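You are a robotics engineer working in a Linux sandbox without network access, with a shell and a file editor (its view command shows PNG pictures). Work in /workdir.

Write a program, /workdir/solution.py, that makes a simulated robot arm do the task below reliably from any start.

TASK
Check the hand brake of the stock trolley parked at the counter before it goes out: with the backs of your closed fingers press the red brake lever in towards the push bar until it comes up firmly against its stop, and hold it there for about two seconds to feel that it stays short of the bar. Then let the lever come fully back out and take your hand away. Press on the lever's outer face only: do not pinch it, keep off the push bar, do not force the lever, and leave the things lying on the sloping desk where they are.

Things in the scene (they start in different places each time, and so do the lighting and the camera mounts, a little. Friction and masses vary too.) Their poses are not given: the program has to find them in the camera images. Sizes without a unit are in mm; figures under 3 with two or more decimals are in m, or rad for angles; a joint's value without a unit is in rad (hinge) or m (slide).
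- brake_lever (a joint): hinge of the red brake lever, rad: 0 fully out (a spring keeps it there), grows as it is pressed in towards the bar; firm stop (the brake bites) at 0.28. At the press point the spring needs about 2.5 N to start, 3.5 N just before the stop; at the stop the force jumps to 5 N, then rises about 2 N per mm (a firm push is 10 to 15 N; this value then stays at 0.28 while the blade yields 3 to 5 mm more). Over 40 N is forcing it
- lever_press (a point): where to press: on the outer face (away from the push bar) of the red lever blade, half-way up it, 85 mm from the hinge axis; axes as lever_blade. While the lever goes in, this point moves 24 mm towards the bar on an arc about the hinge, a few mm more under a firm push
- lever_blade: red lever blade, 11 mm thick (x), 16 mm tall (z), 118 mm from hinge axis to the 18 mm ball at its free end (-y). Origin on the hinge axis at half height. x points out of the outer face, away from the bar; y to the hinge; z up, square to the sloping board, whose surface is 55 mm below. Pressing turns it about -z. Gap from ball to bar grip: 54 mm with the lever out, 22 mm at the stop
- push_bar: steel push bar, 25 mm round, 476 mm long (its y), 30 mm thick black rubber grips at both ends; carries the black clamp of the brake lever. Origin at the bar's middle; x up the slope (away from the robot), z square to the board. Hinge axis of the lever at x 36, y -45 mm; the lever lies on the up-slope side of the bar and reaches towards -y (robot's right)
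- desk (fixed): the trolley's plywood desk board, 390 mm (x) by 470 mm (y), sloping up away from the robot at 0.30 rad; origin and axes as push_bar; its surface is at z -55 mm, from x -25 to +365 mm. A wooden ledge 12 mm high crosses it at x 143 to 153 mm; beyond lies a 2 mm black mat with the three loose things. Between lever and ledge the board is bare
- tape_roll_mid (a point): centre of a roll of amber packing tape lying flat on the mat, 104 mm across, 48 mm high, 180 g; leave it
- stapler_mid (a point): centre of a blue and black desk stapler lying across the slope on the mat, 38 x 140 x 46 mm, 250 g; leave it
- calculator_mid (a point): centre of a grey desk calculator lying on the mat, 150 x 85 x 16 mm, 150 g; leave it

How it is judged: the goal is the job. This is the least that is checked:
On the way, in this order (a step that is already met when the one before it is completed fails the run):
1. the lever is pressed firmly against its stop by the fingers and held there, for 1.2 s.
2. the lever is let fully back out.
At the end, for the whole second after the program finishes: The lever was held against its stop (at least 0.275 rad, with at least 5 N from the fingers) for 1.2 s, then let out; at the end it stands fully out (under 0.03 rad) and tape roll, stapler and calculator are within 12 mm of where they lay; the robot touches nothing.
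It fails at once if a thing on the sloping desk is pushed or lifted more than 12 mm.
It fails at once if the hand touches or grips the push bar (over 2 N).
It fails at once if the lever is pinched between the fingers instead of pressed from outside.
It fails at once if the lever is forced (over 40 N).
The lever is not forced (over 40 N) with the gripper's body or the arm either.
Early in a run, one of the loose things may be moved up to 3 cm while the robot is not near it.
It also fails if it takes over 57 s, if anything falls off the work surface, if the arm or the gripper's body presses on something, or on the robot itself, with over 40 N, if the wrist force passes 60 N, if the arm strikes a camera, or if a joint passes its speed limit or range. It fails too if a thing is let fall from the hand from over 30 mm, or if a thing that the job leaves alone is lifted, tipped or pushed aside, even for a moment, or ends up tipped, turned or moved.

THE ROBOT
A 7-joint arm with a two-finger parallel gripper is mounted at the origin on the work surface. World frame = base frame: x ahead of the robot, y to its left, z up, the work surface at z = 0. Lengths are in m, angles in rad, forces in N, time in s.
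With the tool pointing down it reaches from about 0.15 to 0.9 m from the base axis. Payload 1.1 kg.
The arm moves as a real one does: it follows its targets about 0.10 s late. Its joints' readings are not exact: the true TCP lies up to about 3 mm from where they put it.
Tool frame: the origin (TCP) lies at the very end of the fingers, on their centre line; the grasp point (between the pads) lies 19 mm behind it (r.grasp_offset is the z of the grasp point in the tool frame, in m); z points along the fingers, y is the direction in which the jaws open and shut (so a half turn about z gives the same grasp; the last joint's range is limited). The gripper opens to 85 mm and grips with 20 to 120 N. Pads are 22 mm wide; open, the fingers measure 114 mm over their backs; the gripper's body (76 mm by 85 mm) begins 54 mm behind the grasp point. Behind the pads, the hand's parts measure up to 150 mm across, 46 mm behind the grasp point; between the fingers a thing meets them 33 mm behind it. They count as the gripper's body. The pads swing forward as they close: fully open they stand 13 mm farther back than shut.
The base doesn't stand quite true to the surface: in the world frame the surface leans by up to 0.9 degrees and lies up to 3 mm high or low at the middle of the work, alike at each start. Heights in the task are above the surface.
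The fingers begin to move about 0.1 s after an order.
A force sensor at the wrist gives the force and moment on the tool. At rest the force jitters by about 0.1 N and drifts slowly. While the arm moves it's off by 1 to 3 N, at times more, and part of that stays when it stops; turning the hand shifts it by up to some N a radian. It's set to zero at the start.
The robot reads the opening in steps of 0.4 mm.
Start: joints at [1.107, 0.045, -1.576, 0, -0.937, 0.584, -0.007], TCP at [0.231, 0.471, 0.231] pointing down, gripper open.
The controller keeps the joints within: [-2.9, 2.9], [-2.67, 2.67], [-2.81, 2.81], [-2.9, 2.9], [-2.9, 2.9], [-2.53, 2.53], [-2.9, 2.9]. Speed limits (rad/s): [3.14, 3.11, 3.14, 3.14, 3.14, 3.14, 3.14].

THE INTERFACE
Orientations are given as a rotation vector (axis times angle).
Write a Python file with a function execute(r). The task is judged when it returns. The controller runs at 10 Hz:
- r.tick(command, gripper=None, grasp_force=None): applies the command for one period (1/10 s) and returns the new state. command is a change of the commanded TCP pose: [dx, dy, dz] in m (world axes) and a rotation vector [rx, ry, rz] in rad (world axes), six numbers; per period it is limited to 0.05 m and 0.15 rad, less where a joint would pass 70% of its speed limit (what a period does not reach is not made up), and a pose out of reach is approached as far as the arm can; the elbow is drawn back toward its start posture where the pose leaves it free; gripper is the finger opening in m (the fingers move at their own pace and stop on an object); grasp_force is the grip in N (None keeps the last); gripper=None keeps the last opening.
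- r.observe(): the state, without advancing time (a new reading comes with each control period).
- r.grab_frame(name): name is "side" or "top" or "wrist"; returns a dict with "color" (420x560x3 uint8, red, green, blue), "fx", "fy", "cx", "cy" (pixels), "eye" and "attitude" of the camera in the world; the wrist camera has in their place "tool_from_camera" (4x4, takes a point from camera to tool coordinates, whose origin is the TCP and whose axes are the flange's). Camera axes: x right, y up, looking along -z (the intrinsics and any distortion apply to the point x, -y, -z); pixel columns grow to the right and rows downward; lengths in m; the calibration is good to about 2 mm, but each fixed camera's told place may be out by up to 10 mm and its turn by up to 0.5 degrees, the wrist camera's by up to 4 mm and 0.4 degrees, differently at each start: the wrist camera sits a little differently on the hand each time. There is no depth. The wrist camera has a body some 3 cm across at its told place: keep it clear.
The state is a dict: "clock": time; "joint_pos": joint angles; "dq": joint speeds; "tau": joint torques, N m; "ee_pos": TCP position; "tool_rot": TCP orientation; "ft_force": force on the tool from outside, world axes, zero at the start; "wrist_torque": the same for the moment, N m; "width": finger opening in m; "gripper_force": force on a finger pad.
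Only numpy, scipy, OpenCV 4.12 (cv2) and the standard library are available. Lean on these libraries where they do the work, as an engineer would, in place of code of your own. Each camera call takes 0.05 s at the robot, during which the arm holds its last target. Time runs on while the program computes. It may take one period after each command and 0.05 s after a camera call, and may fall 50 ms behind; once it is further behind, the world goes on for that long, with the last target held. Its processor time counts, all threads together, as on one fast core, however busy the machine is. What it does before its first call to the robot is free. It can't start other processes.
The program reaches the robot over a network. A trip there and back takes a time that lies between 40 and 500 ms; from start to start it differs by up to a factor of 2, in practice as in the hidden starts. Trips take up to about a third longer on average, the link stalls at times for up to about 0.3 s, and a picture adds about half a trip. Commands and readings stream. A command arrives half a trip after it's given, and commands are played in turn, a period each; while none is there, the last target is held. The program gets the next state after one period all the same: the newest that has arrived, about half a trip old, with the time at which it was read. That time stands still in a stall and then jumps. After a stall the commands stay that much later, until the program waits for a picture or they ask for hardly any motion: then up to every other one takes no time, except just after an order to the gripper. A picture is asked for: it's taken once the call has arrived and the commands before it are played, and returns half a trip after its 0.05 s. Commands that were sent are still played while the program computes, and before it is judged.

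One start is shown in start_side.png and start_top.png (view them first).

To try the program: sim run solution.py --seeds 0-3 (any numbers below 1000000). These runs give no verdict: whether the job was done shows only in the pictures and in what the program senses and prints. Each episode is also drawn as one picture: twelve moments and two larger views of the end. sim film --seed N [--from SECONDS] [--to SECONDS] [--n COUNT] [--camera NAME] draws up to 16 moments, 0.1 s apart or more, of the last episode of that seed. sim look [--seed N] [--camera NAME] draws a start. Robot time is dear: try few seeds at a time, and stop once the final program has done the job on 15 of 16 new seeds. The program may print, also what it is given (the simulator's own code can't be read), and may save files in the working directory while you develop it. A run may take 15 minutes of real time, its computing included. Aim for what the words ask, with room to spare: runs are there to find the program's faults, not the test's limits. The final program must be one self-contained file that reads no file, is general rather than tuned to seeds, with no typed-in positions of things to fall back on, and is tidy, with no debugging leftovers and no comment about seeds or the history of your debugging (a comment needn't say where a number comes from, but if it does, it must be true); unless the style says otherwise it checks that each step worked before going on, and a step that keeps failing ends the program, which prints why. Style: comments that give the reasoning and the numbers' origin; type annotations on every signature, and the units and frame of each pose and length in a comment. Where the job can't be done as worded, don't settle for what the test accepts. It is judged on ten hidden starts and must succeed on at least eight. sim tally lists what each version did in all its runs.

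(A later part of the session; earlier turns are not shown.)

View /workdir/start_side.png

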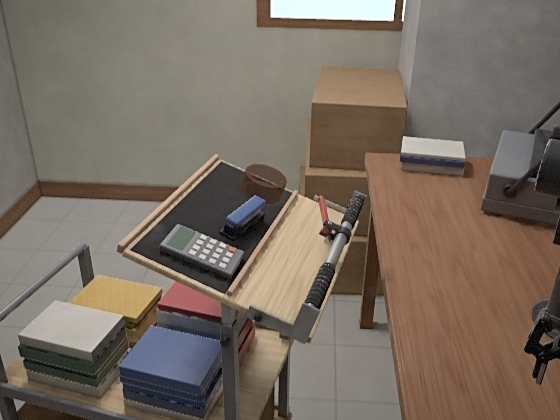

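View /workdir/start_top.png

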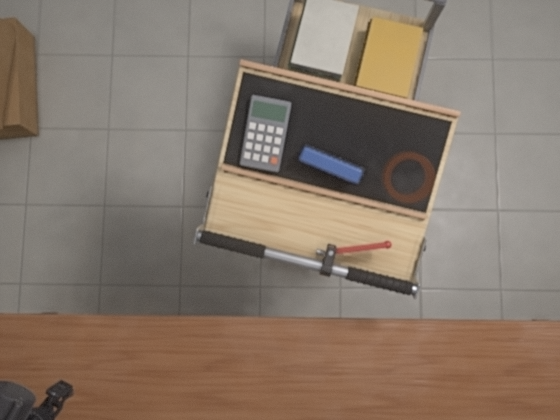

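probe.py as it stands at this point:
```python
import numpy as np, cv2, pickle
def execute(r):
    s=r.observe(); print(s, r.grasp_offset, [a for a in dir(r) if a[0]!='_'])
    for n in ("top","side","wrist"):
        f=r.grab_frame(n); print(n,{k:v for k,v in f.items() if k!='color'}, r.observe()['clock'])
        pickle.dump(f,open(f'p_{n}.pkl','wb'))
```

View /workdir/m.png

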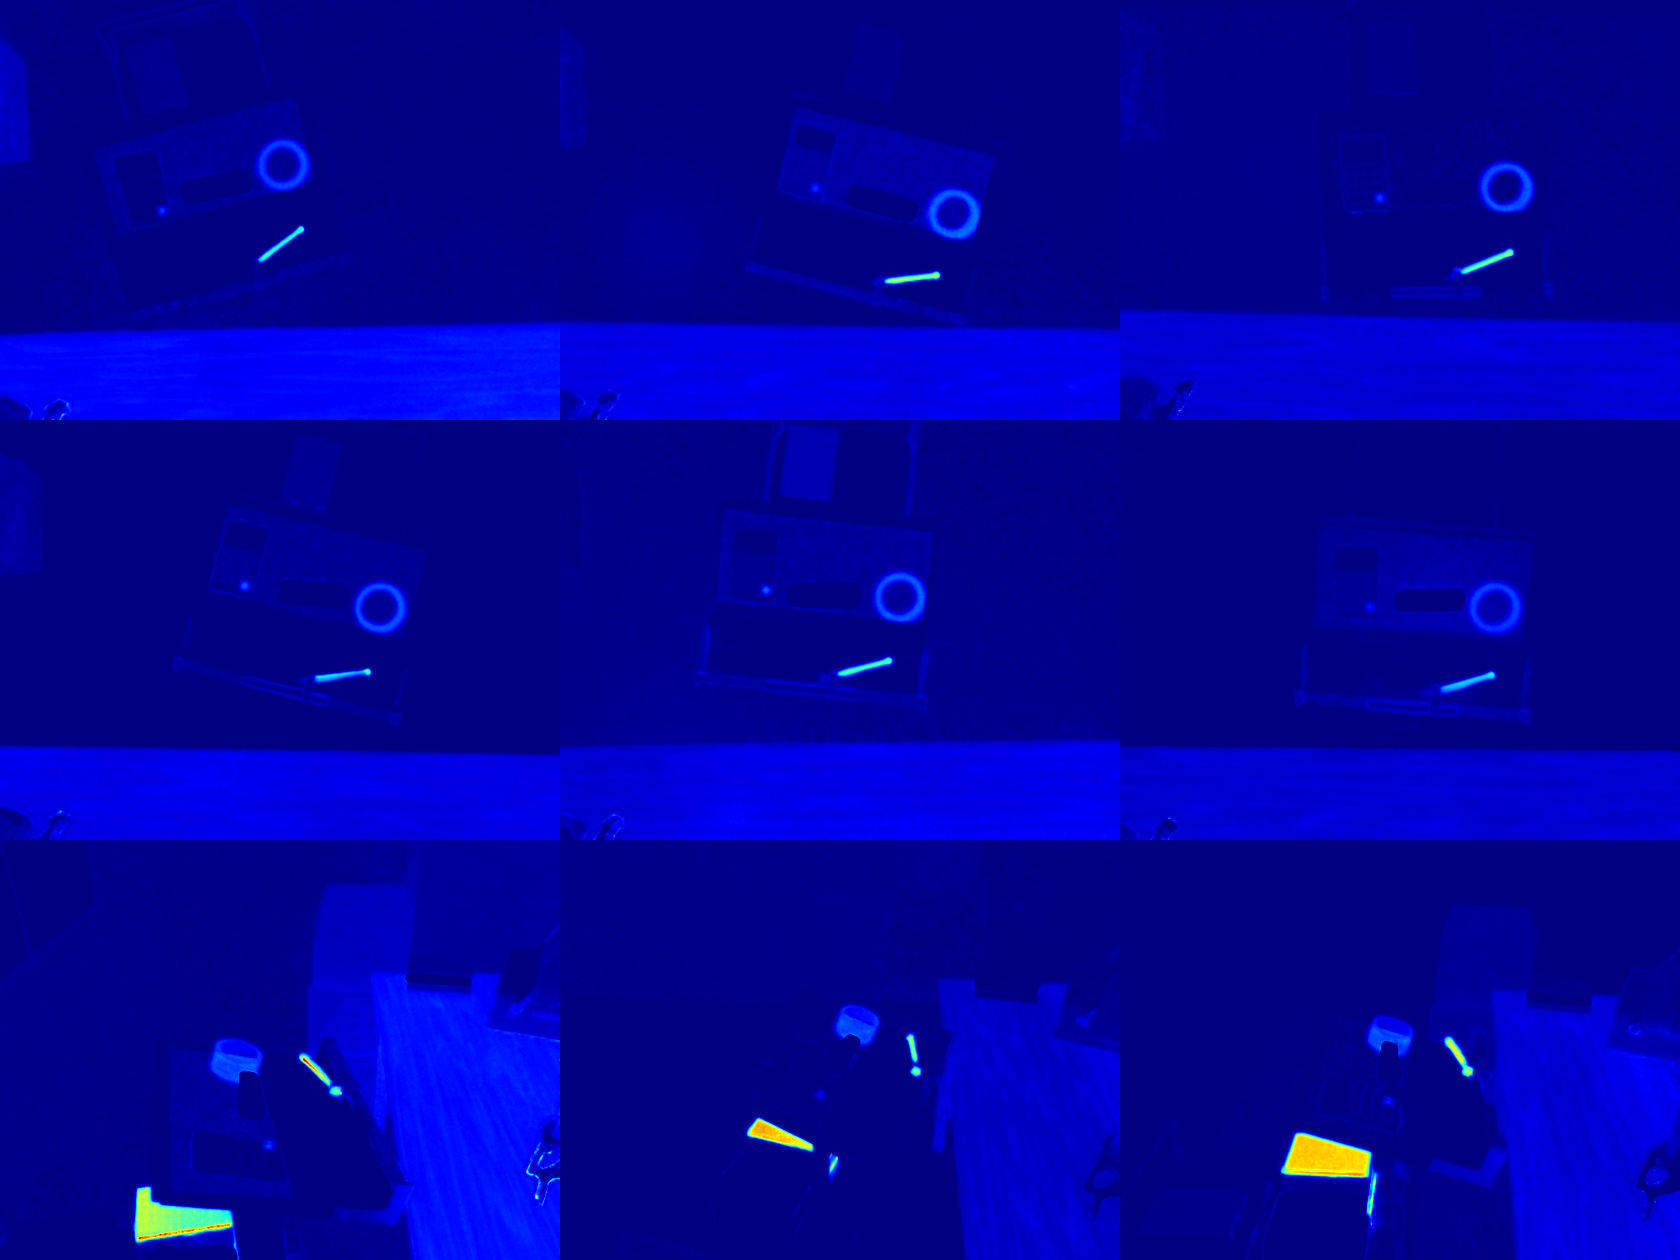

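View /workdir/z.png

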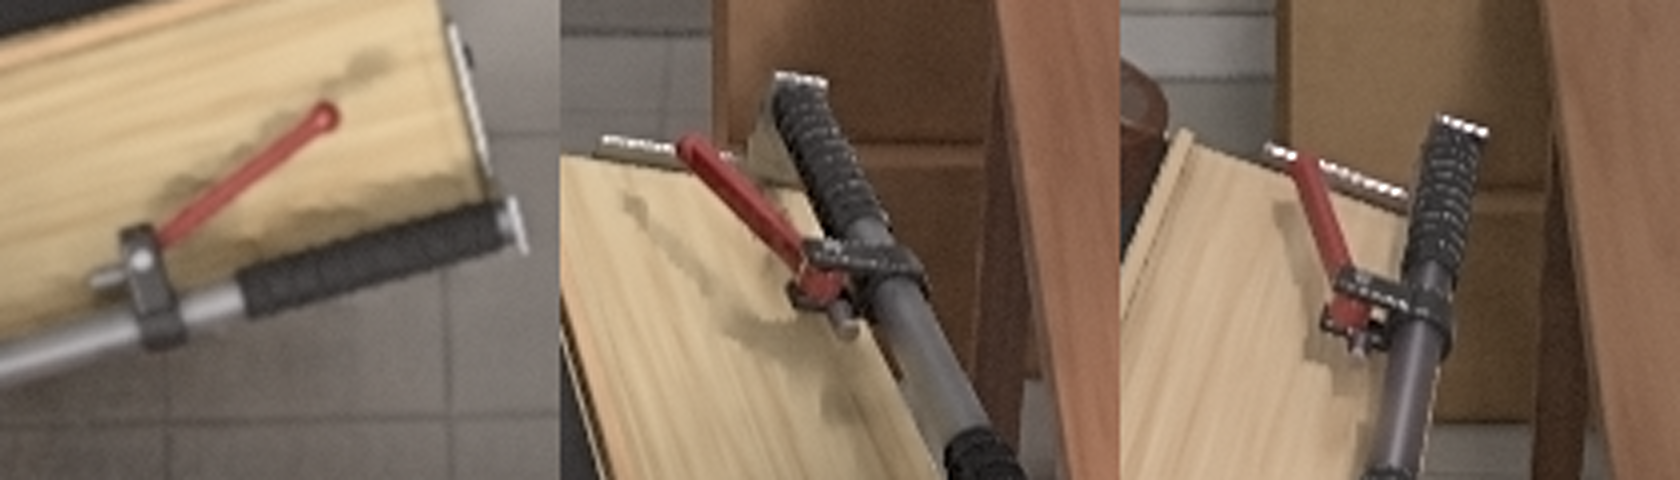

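```bash
cd /workdir; cat > probe.py <<'E'
import numpy as np, cv2, pickle
from scipy.spatial.transform import Rotation as R
def red(im):
    f=cv2.GaussianBlur(im.astype(np.float32),(0,0),0.7); r,g,b=cv2.split(f)
    return (r-g-np.abs(g-b))/(r+g+b+30)
def ray(f,uv):
    d=R.from_rotvec(f['attitude']).apply([(uv[0]-f['cx'])/f['fx'],-(uv[1]-f['cy'])/f['fy'],-1]); return d/np.linalg.norm(d)
def blobs(f):
    x=cv2.morphologyEx(red(f['color']),cv2.MORPH_TOPHAT,np.ones((15,15)))
    n,l,st,c=cv2.connectedComponentsWithStats((x>0.08).astype(np.uint8))
    o=[]
    for i in range(1,n):
        if st[i,4]<60: continue
        p=np.argwhere(l==i)[:,::-1].astype(float); m=p.mean(0); u=np.linalg.svd(p-m,full_matrices=False)[2][0]; s=(p-m)@u
        if np.ptp(s)>2.5*np.ptp((p-m)@[-u[1],u[0]]): o.append((x[l==i].sum(),m+u*s.min(),m+u*s.max()))
    return sorted(o,key=lambda a:-a[0])
def execute(r):
    D={}
    t=D['top']=r.grab_frame('top'); s=D['side']=r.grab_frame('side')
    bt=blobs(t)[0]; e=sorted([ray(t,p) for p in bt[1:]],key=lambda d:d[1]); best=None
    for b in blobs(s):
        for p in b[1:]:
            d=ray(s,p); k,*_=np.linalg.lstsq(np.c_[e[0],-d],s['eye']-t['eye'],rcond=None)
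            P=t['eye']+k[0]*e[0]; gap=np.linalg.norm(P-s['eye']-k[1]*d); L=k[0]*np.linalg.norm(e[0]-e[1])
            print(P.round(3),round(gap,3),round(L,3))
            c=gap+abs(L-.115)
            if best is None or c<best[0]: best=(c,P,k[0])
    P=best[1]; v=e[0]-e[1]; yaw=np.arctan2(v[0],-v[1])-0.35
    print('ball',P,'yaw',yaw)
    B=R.from_euler('ZY',[yaw,-0.3]); Lr=B*R.from_euler('z',0.364)
    tool=Lr*R.from_matrix(np.array([[0,-1,0],[-1,0,0],[0,0,-1]]).T)
    st=r.observe(); cp=st['ee_pos'].copy(); cr=R.from_rotvec(st['tool_rot'])
    def go(p,q,T):
        nonlocal cp,cr
        w=(q*cr.inv()).as_rotvec(); n=int(T*10); u=np.linspace(0,1,n+1); u=u*u*(3-2*u)
        for du in np.diff(u): st=r.tick(np.r_[(p-cp)*du,w*du],gripper=0.0,grasp_force=60)
        for _ in range(10): st=r.tick(np.zeros(6))
        cp,cr=p,q
        print(round(st['clock'],2),(st['ee_pos']-p).round(4),(R.from_rotvec(st['tool_rot'])*q.inv()).as_rotvec().round(4),st['joint_pos'].round(2),st['ft_force'].round(2),st['width'])
    go(cp+[0,0,0.13],cr,1.2)
    D['w']=[]
    for i,off in enumerate([(0,.04,.15),(.06,.04,.09),(-.06,.04,.09),(.025,.042,.05)]):
        go(P+Lr.apply(off),tool,4.5 if i==0 else 1.5)
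        f=r.grab_frame('wrist'); st=r.tick(np.zeros(6)); f['st']=st; D['w'].append(f)
    D['side2']=r.grab_frame('side'); D['top2']=r.grab_frame('top')
    pickle.dump(D,open('d_%d.pkl'%(abs(t['eye'][0]*1e6)%1000),'wb'))
E
sim run probe.py --seeds 0-2; ls *.pkl pics
```

```text
seed 0: ran (18.83 s)
  peaks (forces smoothed over 0.04 s; joint_speed as a share of its limit): {'wrist_N': 0.58, 'joint_speed': 0.18}
  printed:
    [ 0.574 -0.271 -0.278] 0.139 0.163
    [ 0.583 -0.299 -0.421] 0.182 0.177
    [ 0.583 -0.302 -0.434] 0.241 0.178
    [ 0.591 -0.328 -0.566] 0.294 0.192
    [ 0.546 -0.18   0.185] 0.007 0.116
    [ 0.55  -0.194  0.114] 0.025 0.124
    [ 0.569 -0.254 -0.191] 0.445 0.154
    [ 0.573 -0.268 -0.262] 0.521 0.161
    ball [ 0.54571987 -0.18047104  0.18502281] yaw -0.2586326961650158
    2.59 [0.     0.0001 0.0013] [ 0.0016 -0.0008  0.    ] [ 1.11  0.02 -1.34  0.   -1.01  0.78 -0.01] [ 0.11  0.29 -0.6 ] 0.0
    8.11 [0.0002 0.0004 0.0007] [-0.0012 -0.0003 -0.0003] [-0.26 -0.25 -1.69 -0.   -0.94  0.46  1.21] [ 1.09 -8.13  0.46] 0.0
    10.97 [0.0002 0.0003 0.0007] [-0.0013 -0.0001 -0.0004] [-0.21 -0.07 -1.62 -0.02 -0.85  0.43  1.25] [ 0.77 -8.35  0.94] 0.0
    13.82 [0.0003 0.0003 0.0007] [-0.0013 -0.0003 -0.0003] [-0.32 -0.32 -1.89  0.02 -0.92  0.35  1.14] [ 1.21 -8.28  0.91] 0.0
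    16.65 [0.0001 0.0003 0.0006] [-0.0012  0.     -0.0005] [-0.24 -0.1  -1.75 -0.01 -0.83  0.36  1.23] [ 0.41 -7.97  0.81] 0.0
seed 1: ran (18.87 s)
  peaks (forces smoothed over 0.04 s; joint_speed as a share of its limit): {'wrist_N': 0.58, 'joint_speed': 0.14}
  printed:
    [0.603 0.007 0.206] 0.01 0.115
    [0.61  0.004 0.147] 0.064 0.121
    [ 0.673 -0.018 -0.332] 0.188 0.169
    [ 0.671 -0.017 -0.321] 0.304 0.168
    [ 0.671 -0.017 -0.323] 0.114 0.168
    [ 0.673 -0.018 -0.332] 0.183 0.169
    ball [0.60276089 0.00695663 0.20598743] yaw 0.26935662031482355
    2.62 [0.     0.0001 0.0013] [ 0.0016 -0.0008  0.0001] [ 1.11  0.02 -1.34  0.   -1.01  0.78 -0.01] [-0.03  0.19  0.01] 0.0
    8.13 [0.0003 0.0004 0.0008] [-0.001  -0.0011 -0.0003] [-0.02 -0.19 -1.6   0.08 -0.93  0.51  0.92] [-5.24  1.95 -0.83] 0.0
    10.98 [0.0002 0.0003 0.0007] [-0.0011 -0.0007 -0.0004] [ 0.07 -0.03 -1.55  0.06 -0.85  0.48  1.  ] [-4.85  1.66 -0.86] 0.0
    13.81 [0.0003 0.0003 0.0008] [-0.0011 -0.0011 -0.0003] [-0.1  -0.25 -1.79  0.11 -0.92  0.4   0.83] [-4.86  1.78 -0.9 ] 0.0
    16.67 [0.0002 0.0003 0.0006] [-0.0012 -0.0005 -0.0004] [ 0.03 -0.06 -1.67  0.07 -0.84  0.4   0.96] [-5.42  1.73 -1.14] 0.0
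seed 2: ran (20.02 s)
  peaks (forces smoothed over 0.04 s; joint_speed as a share of its limit): {'wrist_N': 1.05, 'joint_speed': 0.18}
  printed:
    [ 0.537 -0.229 -0.082] 0.4 0.141
    [ 0.545 -0.265 -0.254] 0.23 0.158
    [ 0.553 -0.3   -0.426] 0.239 0.174
    [ 0.561 -0.337 -0.602] 0.304 0.191
    [ 0.525 -0.177  0.167] 0.002 0.117
    [ 0.529 -0.195  0.083] 0.022 0.125
    ball [ 0.52457898 -0.17704972  0.1672647 ] yaw -0.21723388848067673
    2.83 [0.     0.0001 0.0013] [ 0.0018 -0.0008  0.    ] [ 1.11  0.02 -1.34  0.   -1.01  0.78 -0.01] [-0.07 -0.37 -0.1 ] 0.0
    8.28 [0.0003 0.0005 0.0007] [-0.0013 -0.0002 -0.0003] [-0.29 -0.3  -1.77  0.02 -0.95  0.43  1.14] [-1.91  0.36 -0.4 ] 0.0
    11.32 [0.0002 0.0004 0.0007] [-0.0014 -0.0001 -0.0005] [-0.23 -0.12 -1.7   0.   -0.86  0.4   1.2 ] [-1.86  0.41 -0.08] 0.0
    14.39 [0.0003 0.0003 0.0008] [-0.0015 -0.0004 -0.0004] [-0.36 -0.37 -1.96  0.04 -0.93  0.32  1.06] [-1.56  0.16 -0.41] 0.0
    17.41 [0.0002 0.0004 0.0007] [-0.0014 -0.0001 -0.0004] [-0.25 -0.14 -1.82  0.01 -0.84  0.33  1.17] [-2.38  0.26 -0.51] 0.0
seed 0 drawn, picture: /workdir/pics/film_4_0.png
seed 1 drawn, picture: /workdir/pics/film_4_1.png
seed 2 drawn, picture: /workdir/pics/film_4_2.png
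3 run
d_676.pkl
d_772.pkl
d_897.pkl
p_side.pkl
p_top.pkl
p_wrist.pkl

pics:
film_4_0.png
film_4_1.png
film_4_2.png
look_1.png
look_10.png
look_11.png
look_12.png
look_13.png
look_2.png
look_3.png
look_4.png
look_5.png
look_6.png
look_7.png
look_8.png
look_9.png
```

```bash
cd /workdir; cat > t2.py <<'E'
import cv2,numpy as np,pickle,glob
rows=[]
for g in sorted(glob.glob('d_*.pkl')):
    D=pickle.load(open(g,'rb')); rows.append(np.hstack([f['color'][...,::-1] for f in D['w']]))
cv2.imwrite('m.png',np.vstack(rows))
E
python3 t2.py
```

View /workdir/m.png

View /workdir/pics/film_4_1.png

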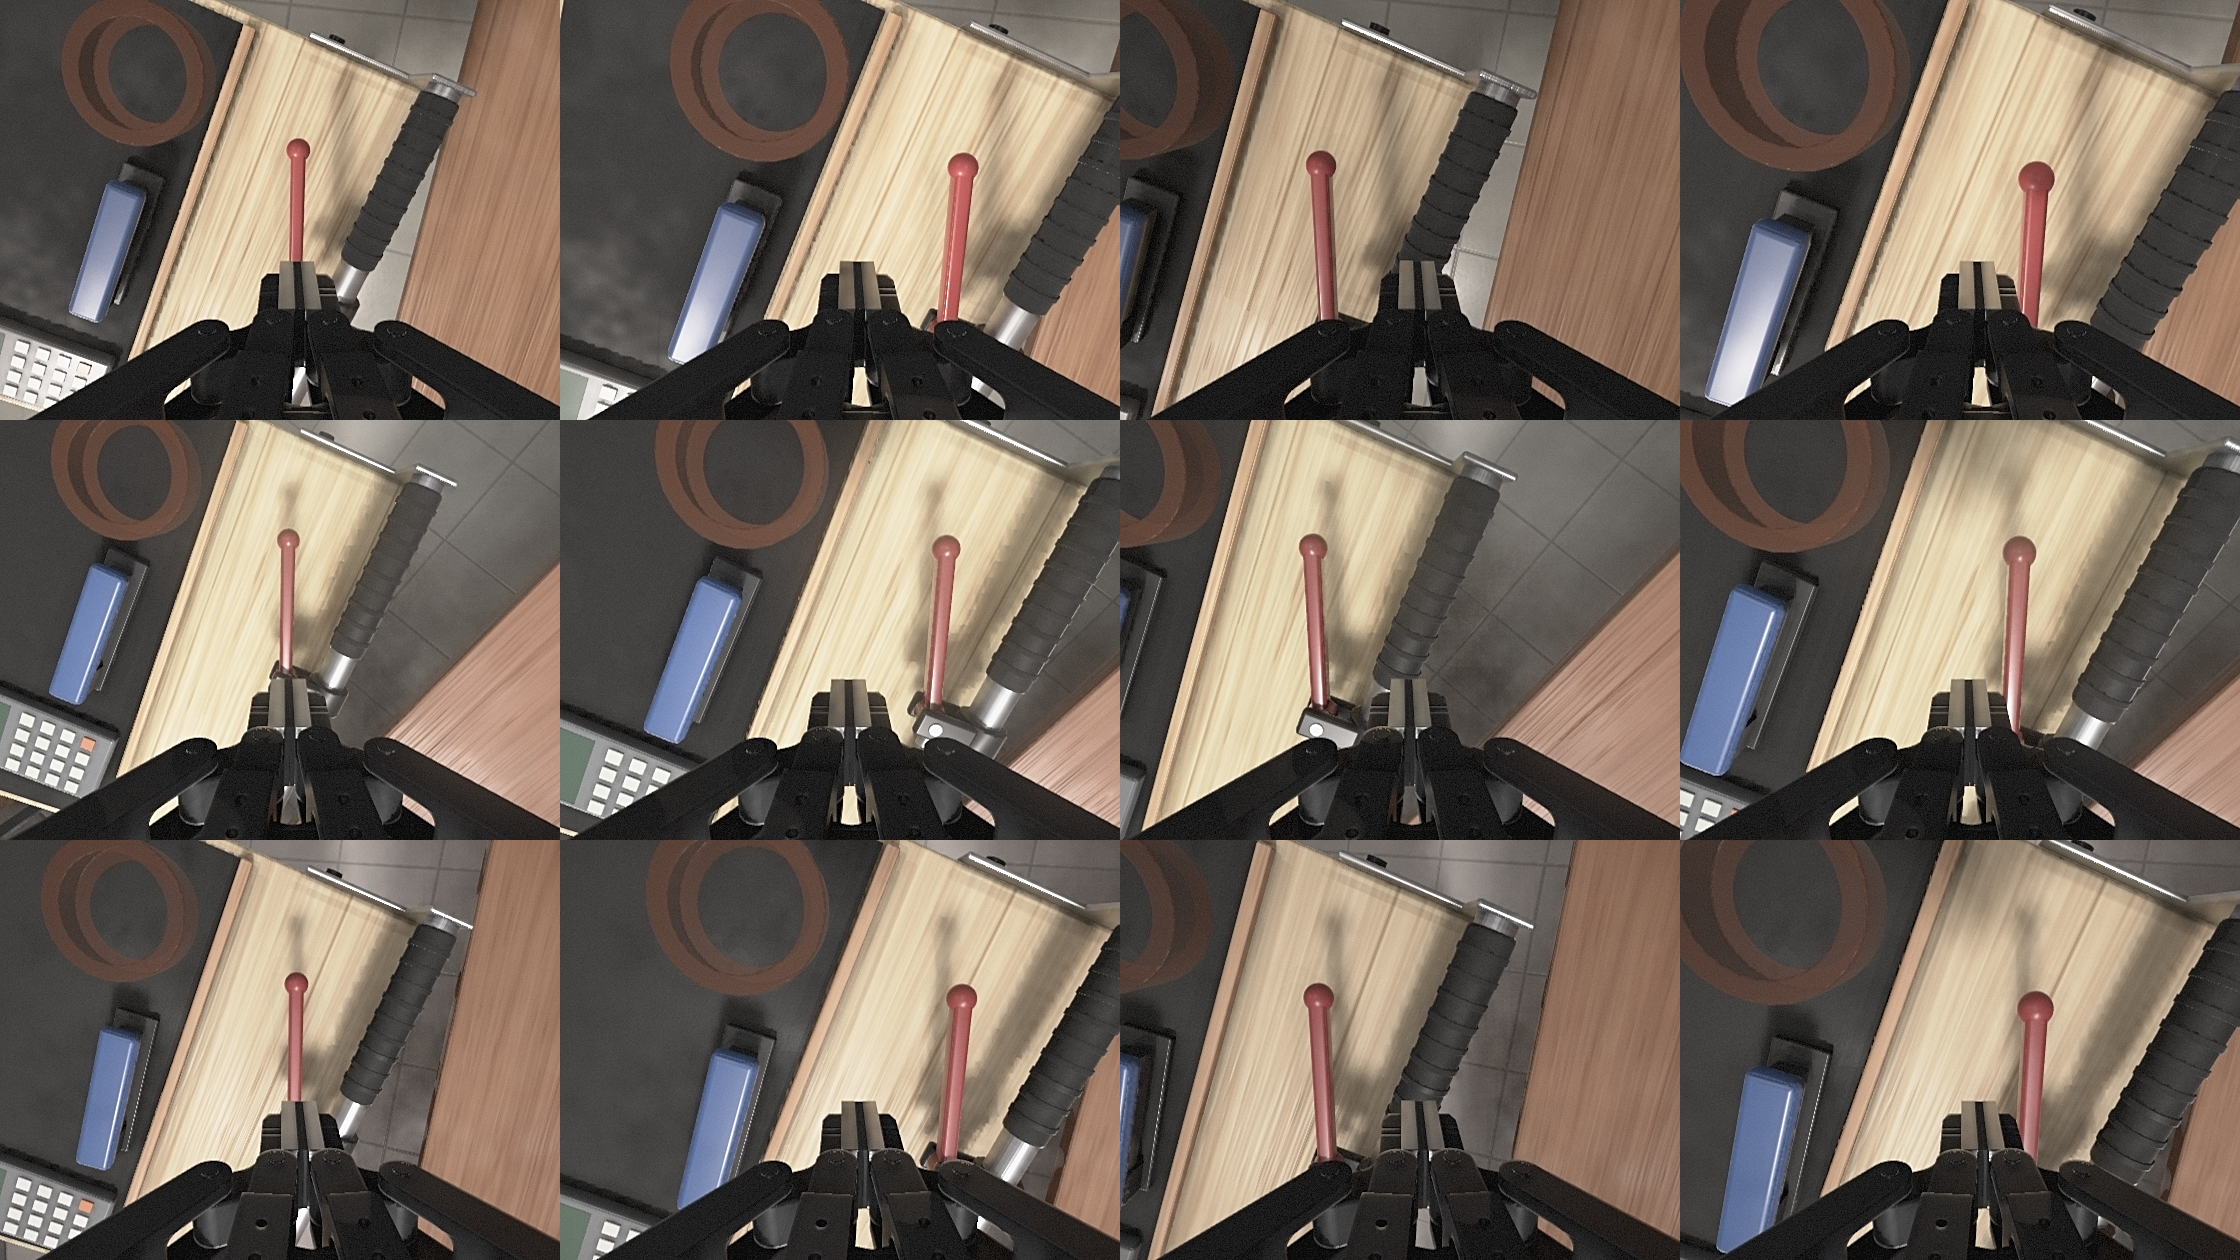

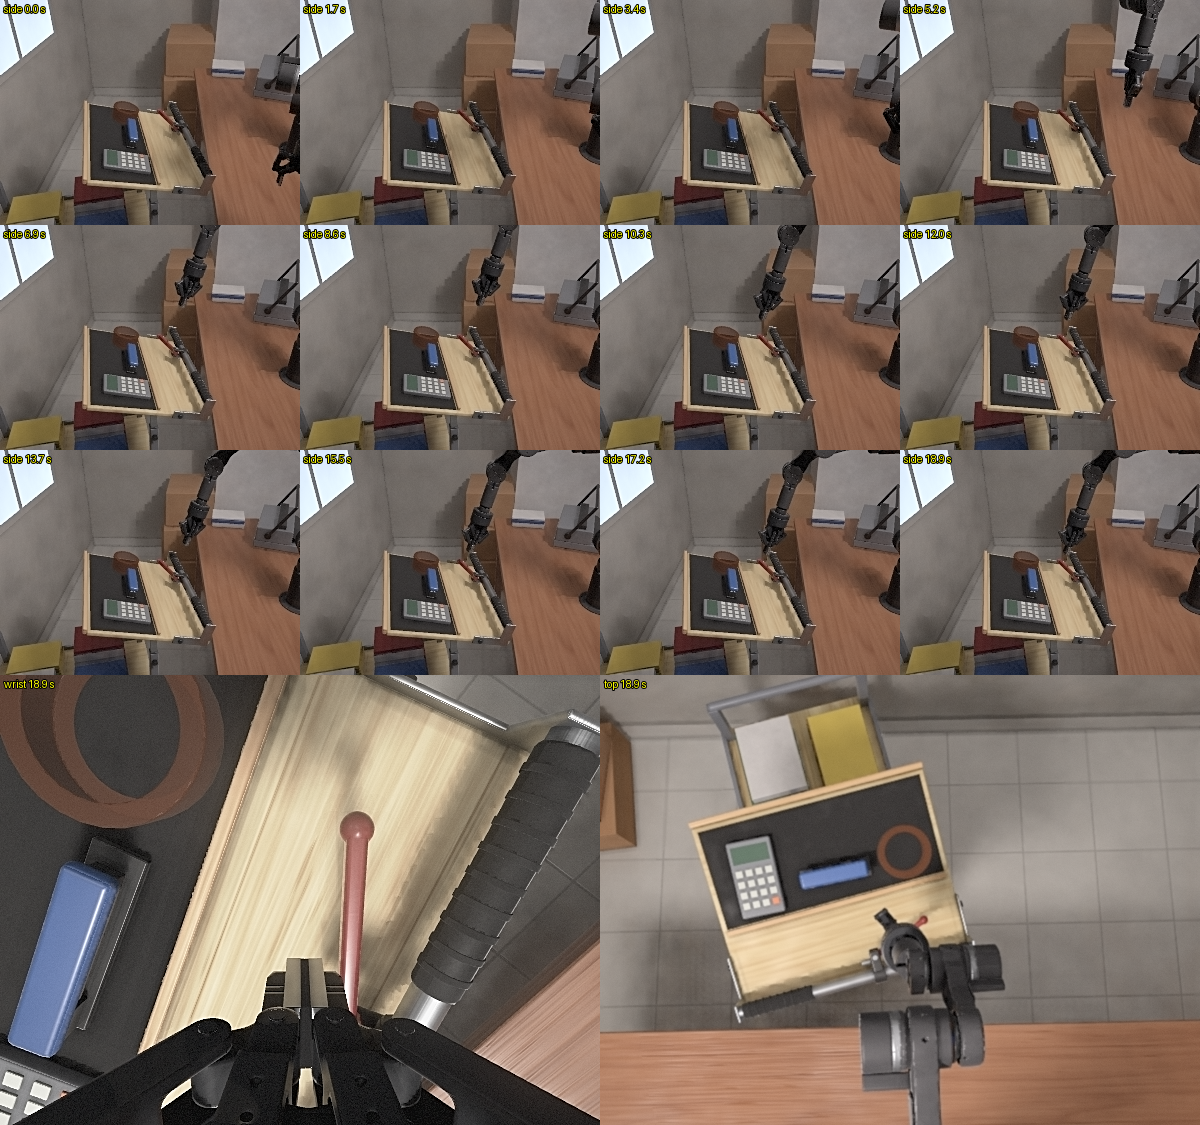

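```bash
cd /workdir; cat > solution.py <<'E'
"""Check the trolley's hand brake: press the lever to its stop, hold it, let it out.

Plan
1. Find the red lever roughly in the two fixed cameras (good to about 15 mm).
2. Measure it from two wrist-camera views (good to about 4 mm, the camera's mounting error).
3. Lower the closed fingers over the bare board beside the lever, square to the board, with
   the back of one finger facing the lever's outer face.
4. Swing the hand about the lever's hinge, so that the finger stays flat on the blade and does
   not rub, until the wrist feels a firm push. Hold, swing back, lift away.

Units are m, rad, N and s. Poses are 4x4 matrices. Frames:
  world  the robot's base frame.
  lever  the task's lever_blade frame with the lever fully out: origin on the hinge axis at half
         height, x out of the outer face, y from the ball to the hinge, z square to the board.
  tool   origin at the finger tips, z along the fingers, y across the jaws.
  camera x right, y down, looking along +z (OpenCV's axes).
"""
from dataclasses import dataclass
from typing import Any, Callable, Optional

import cv2
import numpy as np
from scipy.ndimage import binary_fill_holes
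from scipy.optimize import least_squares
from scipy.spatial.transform import Rotation

# The trolley, from the task's description.
SLOPE = 0.30            # rad, desk board against the horizontal
LEVER_LENGTH = 0.118    # m, hinge axis to the centre of the ball
BALL_RADIUS = 0.009     # m
BLADE_HALF = 0.0055     # m, half the blade's thickness
PRESS_RADIUS = 0.085    # m, hinge axis to the press point
HINGE_TO_BAR = 0.036    # m, hinge axis to the bar's axis, along the slope
GRIP_RADIUS = 0.015     # m, the bar's rubber grip
REST_GAP = 0.054        # m, ball to grip with the lever out
STOP_ANGLE = 0.28       # rad, the lever's turn up to its stop
OUT_ANGLE = 0.03        # rad, under this the lever counts as fully out
STOP_STIFFNESS = 2000.0  # N/m at the press point, beyond the stop
# rad, between lever and bar with the lever out (0.364); it follows from the gap.
REST_ANGLE = float(np.arcsin((REST_GAP + GRIP_RADIUS + BALL_RADIUS - HINGE_TO_BAR) / LEVER_LENGTH))

# The hand.
PERIOD = 0.1            # s, one control period
FINGER_BACK = 0.0145    # m, centre line to a closed finger's back: (114 - 85) / 2 mm
FINGER_DEPTH = 0.020    # m, finger tips below the blade's mid height: the middle of the 38 mm
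#                         finger meets the blade, and the tips stay 35 mm above the board
STANDOFF = 0.011        # m, finger to blade on the way down; camera and arm err by up to 4 + 3 mm
GRIP_FORCE = 60.0       # N, well above the push, so that the fingers stay shut under it
# Tool axes in the lever frame: fingers down at the board, jaws across the blade, and the wrist
# camera (on tool +x) over the ball's end, from where it sees the lever while it is pressed.
TOOL_IN_LEVER = Rotation.from_matrix([[0, -1, 0], [-1, 0, 0], [0, 0, -1]])

# The press.
FIRM_FORCE = 12.5       # N, middle of the task's firm push of 10 to 15 N
HOLD_TIME = 2.0         # s

Frame = dict[str, Any]
State = dict[str, Any]


class StepFailed(Exception):
    """A step did not have the result that the next one needs."""


def pose(rotation: Rotation, position: Any) -> np.ndarray:
    """4x4 pose from a rotation and a position (m), both in the parent frame."""
    matrix = np.eye(4)
    matrix[:3, :3] = rotation.as_matrix()
    matrix[:3, 3] = position
    return matrix


def transform(matrix: np.ndarray, points: Any) -> np.ndarray:
    """Points (m) of a pose's own frame, given in its parent frame."""
    return np.asarray(points, float) @ matrix[:3, :3].T + matrix[:3, 3]


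def difference(start: np.ndarray, end: np.ndarray) -> np.ndarray:
    """Shift (m) and rotation vector (rad) from one world pose to another, in world axes."""
    turn = Rotation.from_matrix(end[:3, :3] @ start[:3, :3].T)
    return np.r_[end[:3, 3] - start[:3, 3], turn.as_rotvec()]


def lever_pose(ball: np.ndarray, yaw: float) -> np.ndarray:
    """World pose of the lever frame from the ball's centre (world, m) and the trolley's yaw (rad)."""
    rotation = Rotation.from_euler("ZYZ", [yaw, -SLOPE, REST_ANGLE])
    return pose(rotation, ball + rotation.apply([0, LEVER_LENGTH, 0]))


# ---------------------------------------------------------------- seeing

@dataclass
class View:
    """A picture, its intrinsic matrix (pixels) and its camera's world pose."""
    color: np.ndarray
    intrinsics: np.ndarray
    camera: np.ndarray

    @staticmethod
    def of(frame: Frame, tool: Optional[np.ndarray] = None) -> "View":
        """Wrap a frame; one from the wrist needs the tool's world pose at that moment."""
        if tool is None:
            camera = pose(Rotation.from_rotvec(frame["attitude"]), frame["eye"])
        else:
            camera = tool @ frame["tool_from_camera"]
        intrinsics = np.array([[frame["fx"], 0, frame["cx"]], [0, frame["fy"], frame["cy"]], [0, 0, 1]])
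        return View(frame["color"], intrinsics, camera @ np.diag([1.0, -1.0, -1.0, 1.0]))

    @property
    def eye(self) -> np.ndarray:
        """The camera's place (world, m)."""
        return self.camera[:3, 3]

    def project(self, points: np.ndarray) -> np.ndarray:
        """Pixels (column, row) of points (world, m)."""
        scaled = transform(np.linalg.inv(self.camera), points) @ self.intrinsics.T
        return scaled[..., :2] / scaled[..., 2:]

    def ray(self, pixel: np.ndarray) -> np.ndarray:
        """Unit direction (world axes) through a pixel (column, row)."""
        direction = self.camera[:3, :3] @ np.linalg.solve(self.intrinsics, np.r_[pixel, 1.0])
        return direction / np.linalg.norm(direction)

    def on_plane(self, pixel: np.ndarray, point: np.ndarray, normal: np.ndarray) -> np.ndarray:
        """Where (world, m) a pixel's ray meets the plane through a point (world, m)."""
        direction = self.ray(pixel)
        return self.eye + direction * ((point - self.eye) @ normal) / (direction @ normal)


def redness(color: np.ndarray) -> np.ndarray:
    """Excess of red, whatever the brightness. Wood and tape have far more green than blue, which
    the second term takes off: the lever scores 0.1 to 0.3, the counter and the tape less."""
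    red, green, blue = cv2.split(cv2.GaussianBlur(color.astype(np.float32), (0, 0), 0.7))
    return (red - green - np.abs(green - blue)) / (red + green + blue + 30)


def red_rods(view: View) -> list[np.ndarray]:
    """End pixels (2x2) of each thin red streak in a fixed camera's picture."""
    # The lever is under 10 pixels wide there, so a top-hat of 15 drops all broad red things.
    thin = cv2.morphologyEx(redness(view.color), cv2.MORPH_TOPHAT, np.ones((15, 15), np.uint8))
    rods = []
    contours, _ = cv2.findContours((thin > 0.07).astype(np.uint8), cv2.RETR_EXTERNAL, cv2.CHAIN_APPROX_NONE)
    for contour in contours:
        centre, sides, degrees = cv2.minAreaRect(contour)
        if max(sides) < 15 or max(sides) < 2 * min(sides):
            continue
        angle = np.radians(degrees + (90 if sides[1] > sides[0] else 0))
        half = max(sides) / 2 * np.array([np.cos(angle), np.sin(angle)])
        rods.append(np.array([centre - half, centre + half]))
    return rods


def locate_roughly(top: View, side: View) -> np.ndarray:
    """World pose of the lever frame, from the pair of red streaks that best makes a lever."""
    best, best_miss = None, 0.05  # m; each camera's told pose alone can cause a miss of 20 mm
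    side_rods = red_rods(side)
    for top_rod in red_rods(top):
        # The ball's end is the one towards the robot's right, so also farther from the side camera.
        tip_pixel, root_pixel = sorted(top_rod, key=lambda pixel: top.ray(pixel)[1])
        for side_rod in side_rods:
            side_ray = max((side.ray(pixel) for pixel in side_rod), key=lambda ray: ray[2])
            rays = np.c_[top.ray(tip_pixel), -side_ray]
            ranges = np.linalg.lstsq(rays, side.eye - top.eye, rcond=None)[0]
            tip = top.eye + ranges[0] * rays[:, 0]
            skew = np.linalg.norm(tip - side.eye - ranges[1] * side_ray)

            yaw = 0.0
            for _ in range(3):  # the lever's plane tilts with the yaw, so refine the two in turn
                axes = lever_pose(tip, yaw)[:3, :3]
                along = top.on_plane(root_pixel, tip, axes[:, 2]) - tip
                yaw += np.arctan2(-along @ axes[:, 0], along @ axes[:, 1])
            # The ball adds about as much length as the clamp hides.
            length = np.linalg.norm(along)
            miss = np.hypot(skew, 2 * (length - LEVER_LENGTH))
            if miss < best_miss:
                best, best_miss = lever_pose(tip + along / length * BALL_RADIUS, yaw), miss
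    if best is None:
        raise StepFailed("the fixed cameras show no red lever")
    return best


@dataclass
class Sighting:
    """The lever in one wrist picture: the ball's centre and points on the blade's axis (pixels)."""
    view: View
    ball: np.ndarray
    blade: np.ndarray


def sight_lever(view: View, lever: np.ndarray) -> Sighting:
    """Find ball and blade in a wrist picture, near where the lever frame (world pose) puts them."""
    ball_guess = transform(lever, [0, -LEVER_LENGTH, 0])
    radius = view.intrinsics[0, 0] * BALL_RADIUS / transform(np.linalg.inv(view.camera), ball_guess)[2]
    # A low threshold keeps the parts that glare turns pale; the board scores below zero.
    mask = cv2.morphologyEx((redness(view.color) > 0.03).astype(np.uint8), cv2.MORPH_OPEN, np.ones((3, 3), np.uint8))
    count, labels, stats, _ = cv2.connectedComponentsWithStats(binary_fill_holes(mask).astype(np.uint8))
    best, best_miss = None, 4 * radius  # 36 mm, twice the rough estimate's error
    for label in range(1, count):
        if not 4 < stats[label, cv2.CC_STAT_AREA] / radius ** 2 < 30:  # ball: 3.1, whole lever: about 20
            continue
        blob = (labels == label).astype(np.uint8)
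        outline = max(cv2.findContours(blob, cv2.RETR_EXTERNAL, cv2.CHAIN_APPROX_NONE)[0], key=len)[:, 0]
        pixels = cv2.findNonZero(blob)[:, 0].astype(float)
        # The hand is turned so that the lever runs up the picture, the ball on top.
        tip = outline[outline[:, 1] <= outline[:, 1].min() + 1].mean(axis=0)
        cap = outline[outline[:, 1] < tip[1] + 1.3 * radius]
        circle = least_squares(lambda c: np.linalg.norm(cap - c[:2], axis=1) - c[2],
                               [tip[0], tip[1] + radius, radius], loss="soft_l1", f_scale=0.5)
        miss = np.linalg.norm(circle.x[:2] - view.project(ball_guess))
        if abs(circle.x[2] / radius - 1) > 0.25 or np.median(np.abs(circle.fun)) > 1 or miss > best_miss:
            continue
        # Midpoints of the blade's rows, from below the ball to well short of the clamp.
        rows = [pixels[pixels[:, 1] == row] for row in range(int(circle.x[1] + 1.5 * radius), int(circle.x[1] + 8 * radius))]
        blade = np.array([(row.min(axis=0) + row.max(axis=0)) / 2 for row in rows if len(row) > 0.7 * radius])
        best, best_miss = Sighting(view, circle.x[:2], blade), miss
    if best is None:
        raise StepFailed("the wrist camera does not show the lever's ball")
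    return best


def locate_finely(sightings: list[Sighting], rough: np.ndarray) -> np.ndarray:
    """World pose of the lever frame, fitted to wrist sightings, starting from a rough one."""
    if min(len(sighting.blade) for sighting in sightings) < 30:
        raise StepFailed("too little of the blade is seen to tell its direction")

    def misses(unknowns: np.ndarray) -> np.ndarray:
        """Misses in pixels, for the ball's centre (world, m) and the trolley's yaw (rad)."""
        ends = transform(lever_pose(unknowns[:3], unknowns[3]), [[0, -LEVER_LENGTH, 0], [0, 0, 0]])
        parts = []
        for sighting in sightings:
            ball, hinge = sighting.view.project(ends)
            across = np.array([ball[1] - hinge[1], hinge[0] - ball[0]]) / np.linalg.norm(hinge - ball)
            # Weighted so that the blade as a whole counts as much as the ball.
            parts += [ball - sighting.ball, (sighting.blade - ball) @ across / np.sqrt(len(sighting.blade))]
        return np.concatenate(parts)

    yaw = Rotation.from_matrix(rough[:3, :3]).as_euler("ZYZ")[0] + np.pi  # scipy's tilt is the positive one
    fit = least_squares(misses, np.r_[transform(rough, [0, -LEVER_LENGTH, 0]), yaw], x_scale=[1, 1, 1, 10])
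    print("DBG fit", fit.x.round(4), np.linalg.norm(fit.fun).round(2))
    if np.linalg.norm(fit.fun) > 6:  # 6 pixels are about 3.5 mm at this range
        raise StepFailed("the wrist views disagree about the lever")
    return lever_pose(fit.x[:3], fit.x[3])
E
cat > t3.py <<'E'
from solution import *
import pickle,glob
rows=[]
for g in sorted(glob.glob('d_*.pkl')):
    D=pickle.load(open(g,'rb'))
    L=locate_roughly(View.of(D['top']),View.of(D['side'])); print(g,transform(L,[0,-.118,0]),Rotation.from_matrix(L[:3,:3]).as_euler('ZYZ'))
    S=[sight_lever(View.of(f,pose(Rotation.from_rotvec(f['st']['tool_rot']),f['st']['ee_pos'])),L) for f in D['w']]
    locate_finely(S,L);locate_finely([S[0],S[3]],L); F=locate_finely(S[1:3],L)
    row=[]
    for s in S:
        im=s.view.color[...,::-1].copy(); m=(redness(s.view.color)>0.03); 
        c,_=cv2.findContours(m.astype(np.uint8),cv2.RETR_LIST,1); cv2.drawContours(im,c,-1,(255,255,0),1)
        for p in list(s.blade)+[s.ball]: cv2.circle(im,tuple(np.int32(p)),0,(0,255,0))
        B=F@pose(Rotation.from_euler('z',-REST_ANGLE),[0,0,0])
        for x,z in((-.051,0),(-.021,0),(.107,-.043)):
            p=np.int32(s.view.project(transform(B,[[x,0,z],[x,-.19,z]]))); cv2.line(im,tuple(p[0]),tuple(p[1]),(255,0,255))
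        row.append(im)
    rows.append(np.hstack(row))
cv2.imwrite('m.png',np.vstack(rows))
E
python3 t3.py
```

View /workdir/m.png

```text
d_676.pkl [ 0.52321189 -0.16857413  0.16577912] [ 2.92032508  0.3        -2.77768125]
DBG fit [ 0.5153 -0.1662  0.1709  6.0559] 2.26
DBG fit [ 0.5151 -0.1665  0.1728  6.0589] 0.87
DBG fit [ 0.5153 -0.1661  0.1707  6.0526] 1.97
d_772.pkl [0.59819427 0.01369299 0.20510835] [-2.87423147  0.3        -2.77768125]
DBG fit [0.6115 0.0011 0.1983 0.2598] 2.23
DBG fit [6.107e-01 2.000e-04 2.040e-01 2.606e-01] 0.69
DBG fit [0.6115 0.0013 0.1979 0.2589] 1.55
d_897.pkl [ 0.54466407 -0.1733317   0.18329432] [ 2.87499402  0.3        -2.77768125]
DBG fit [ 0.5382 -0.1739  0.1889  6.0225] 2.22
DBG fit [ 0.5375 -0.1746  0.1941  6.0258] 0.97
DBG fit [ 0.5384 -0.1736  0.1883  6.019 ] 0.95
```

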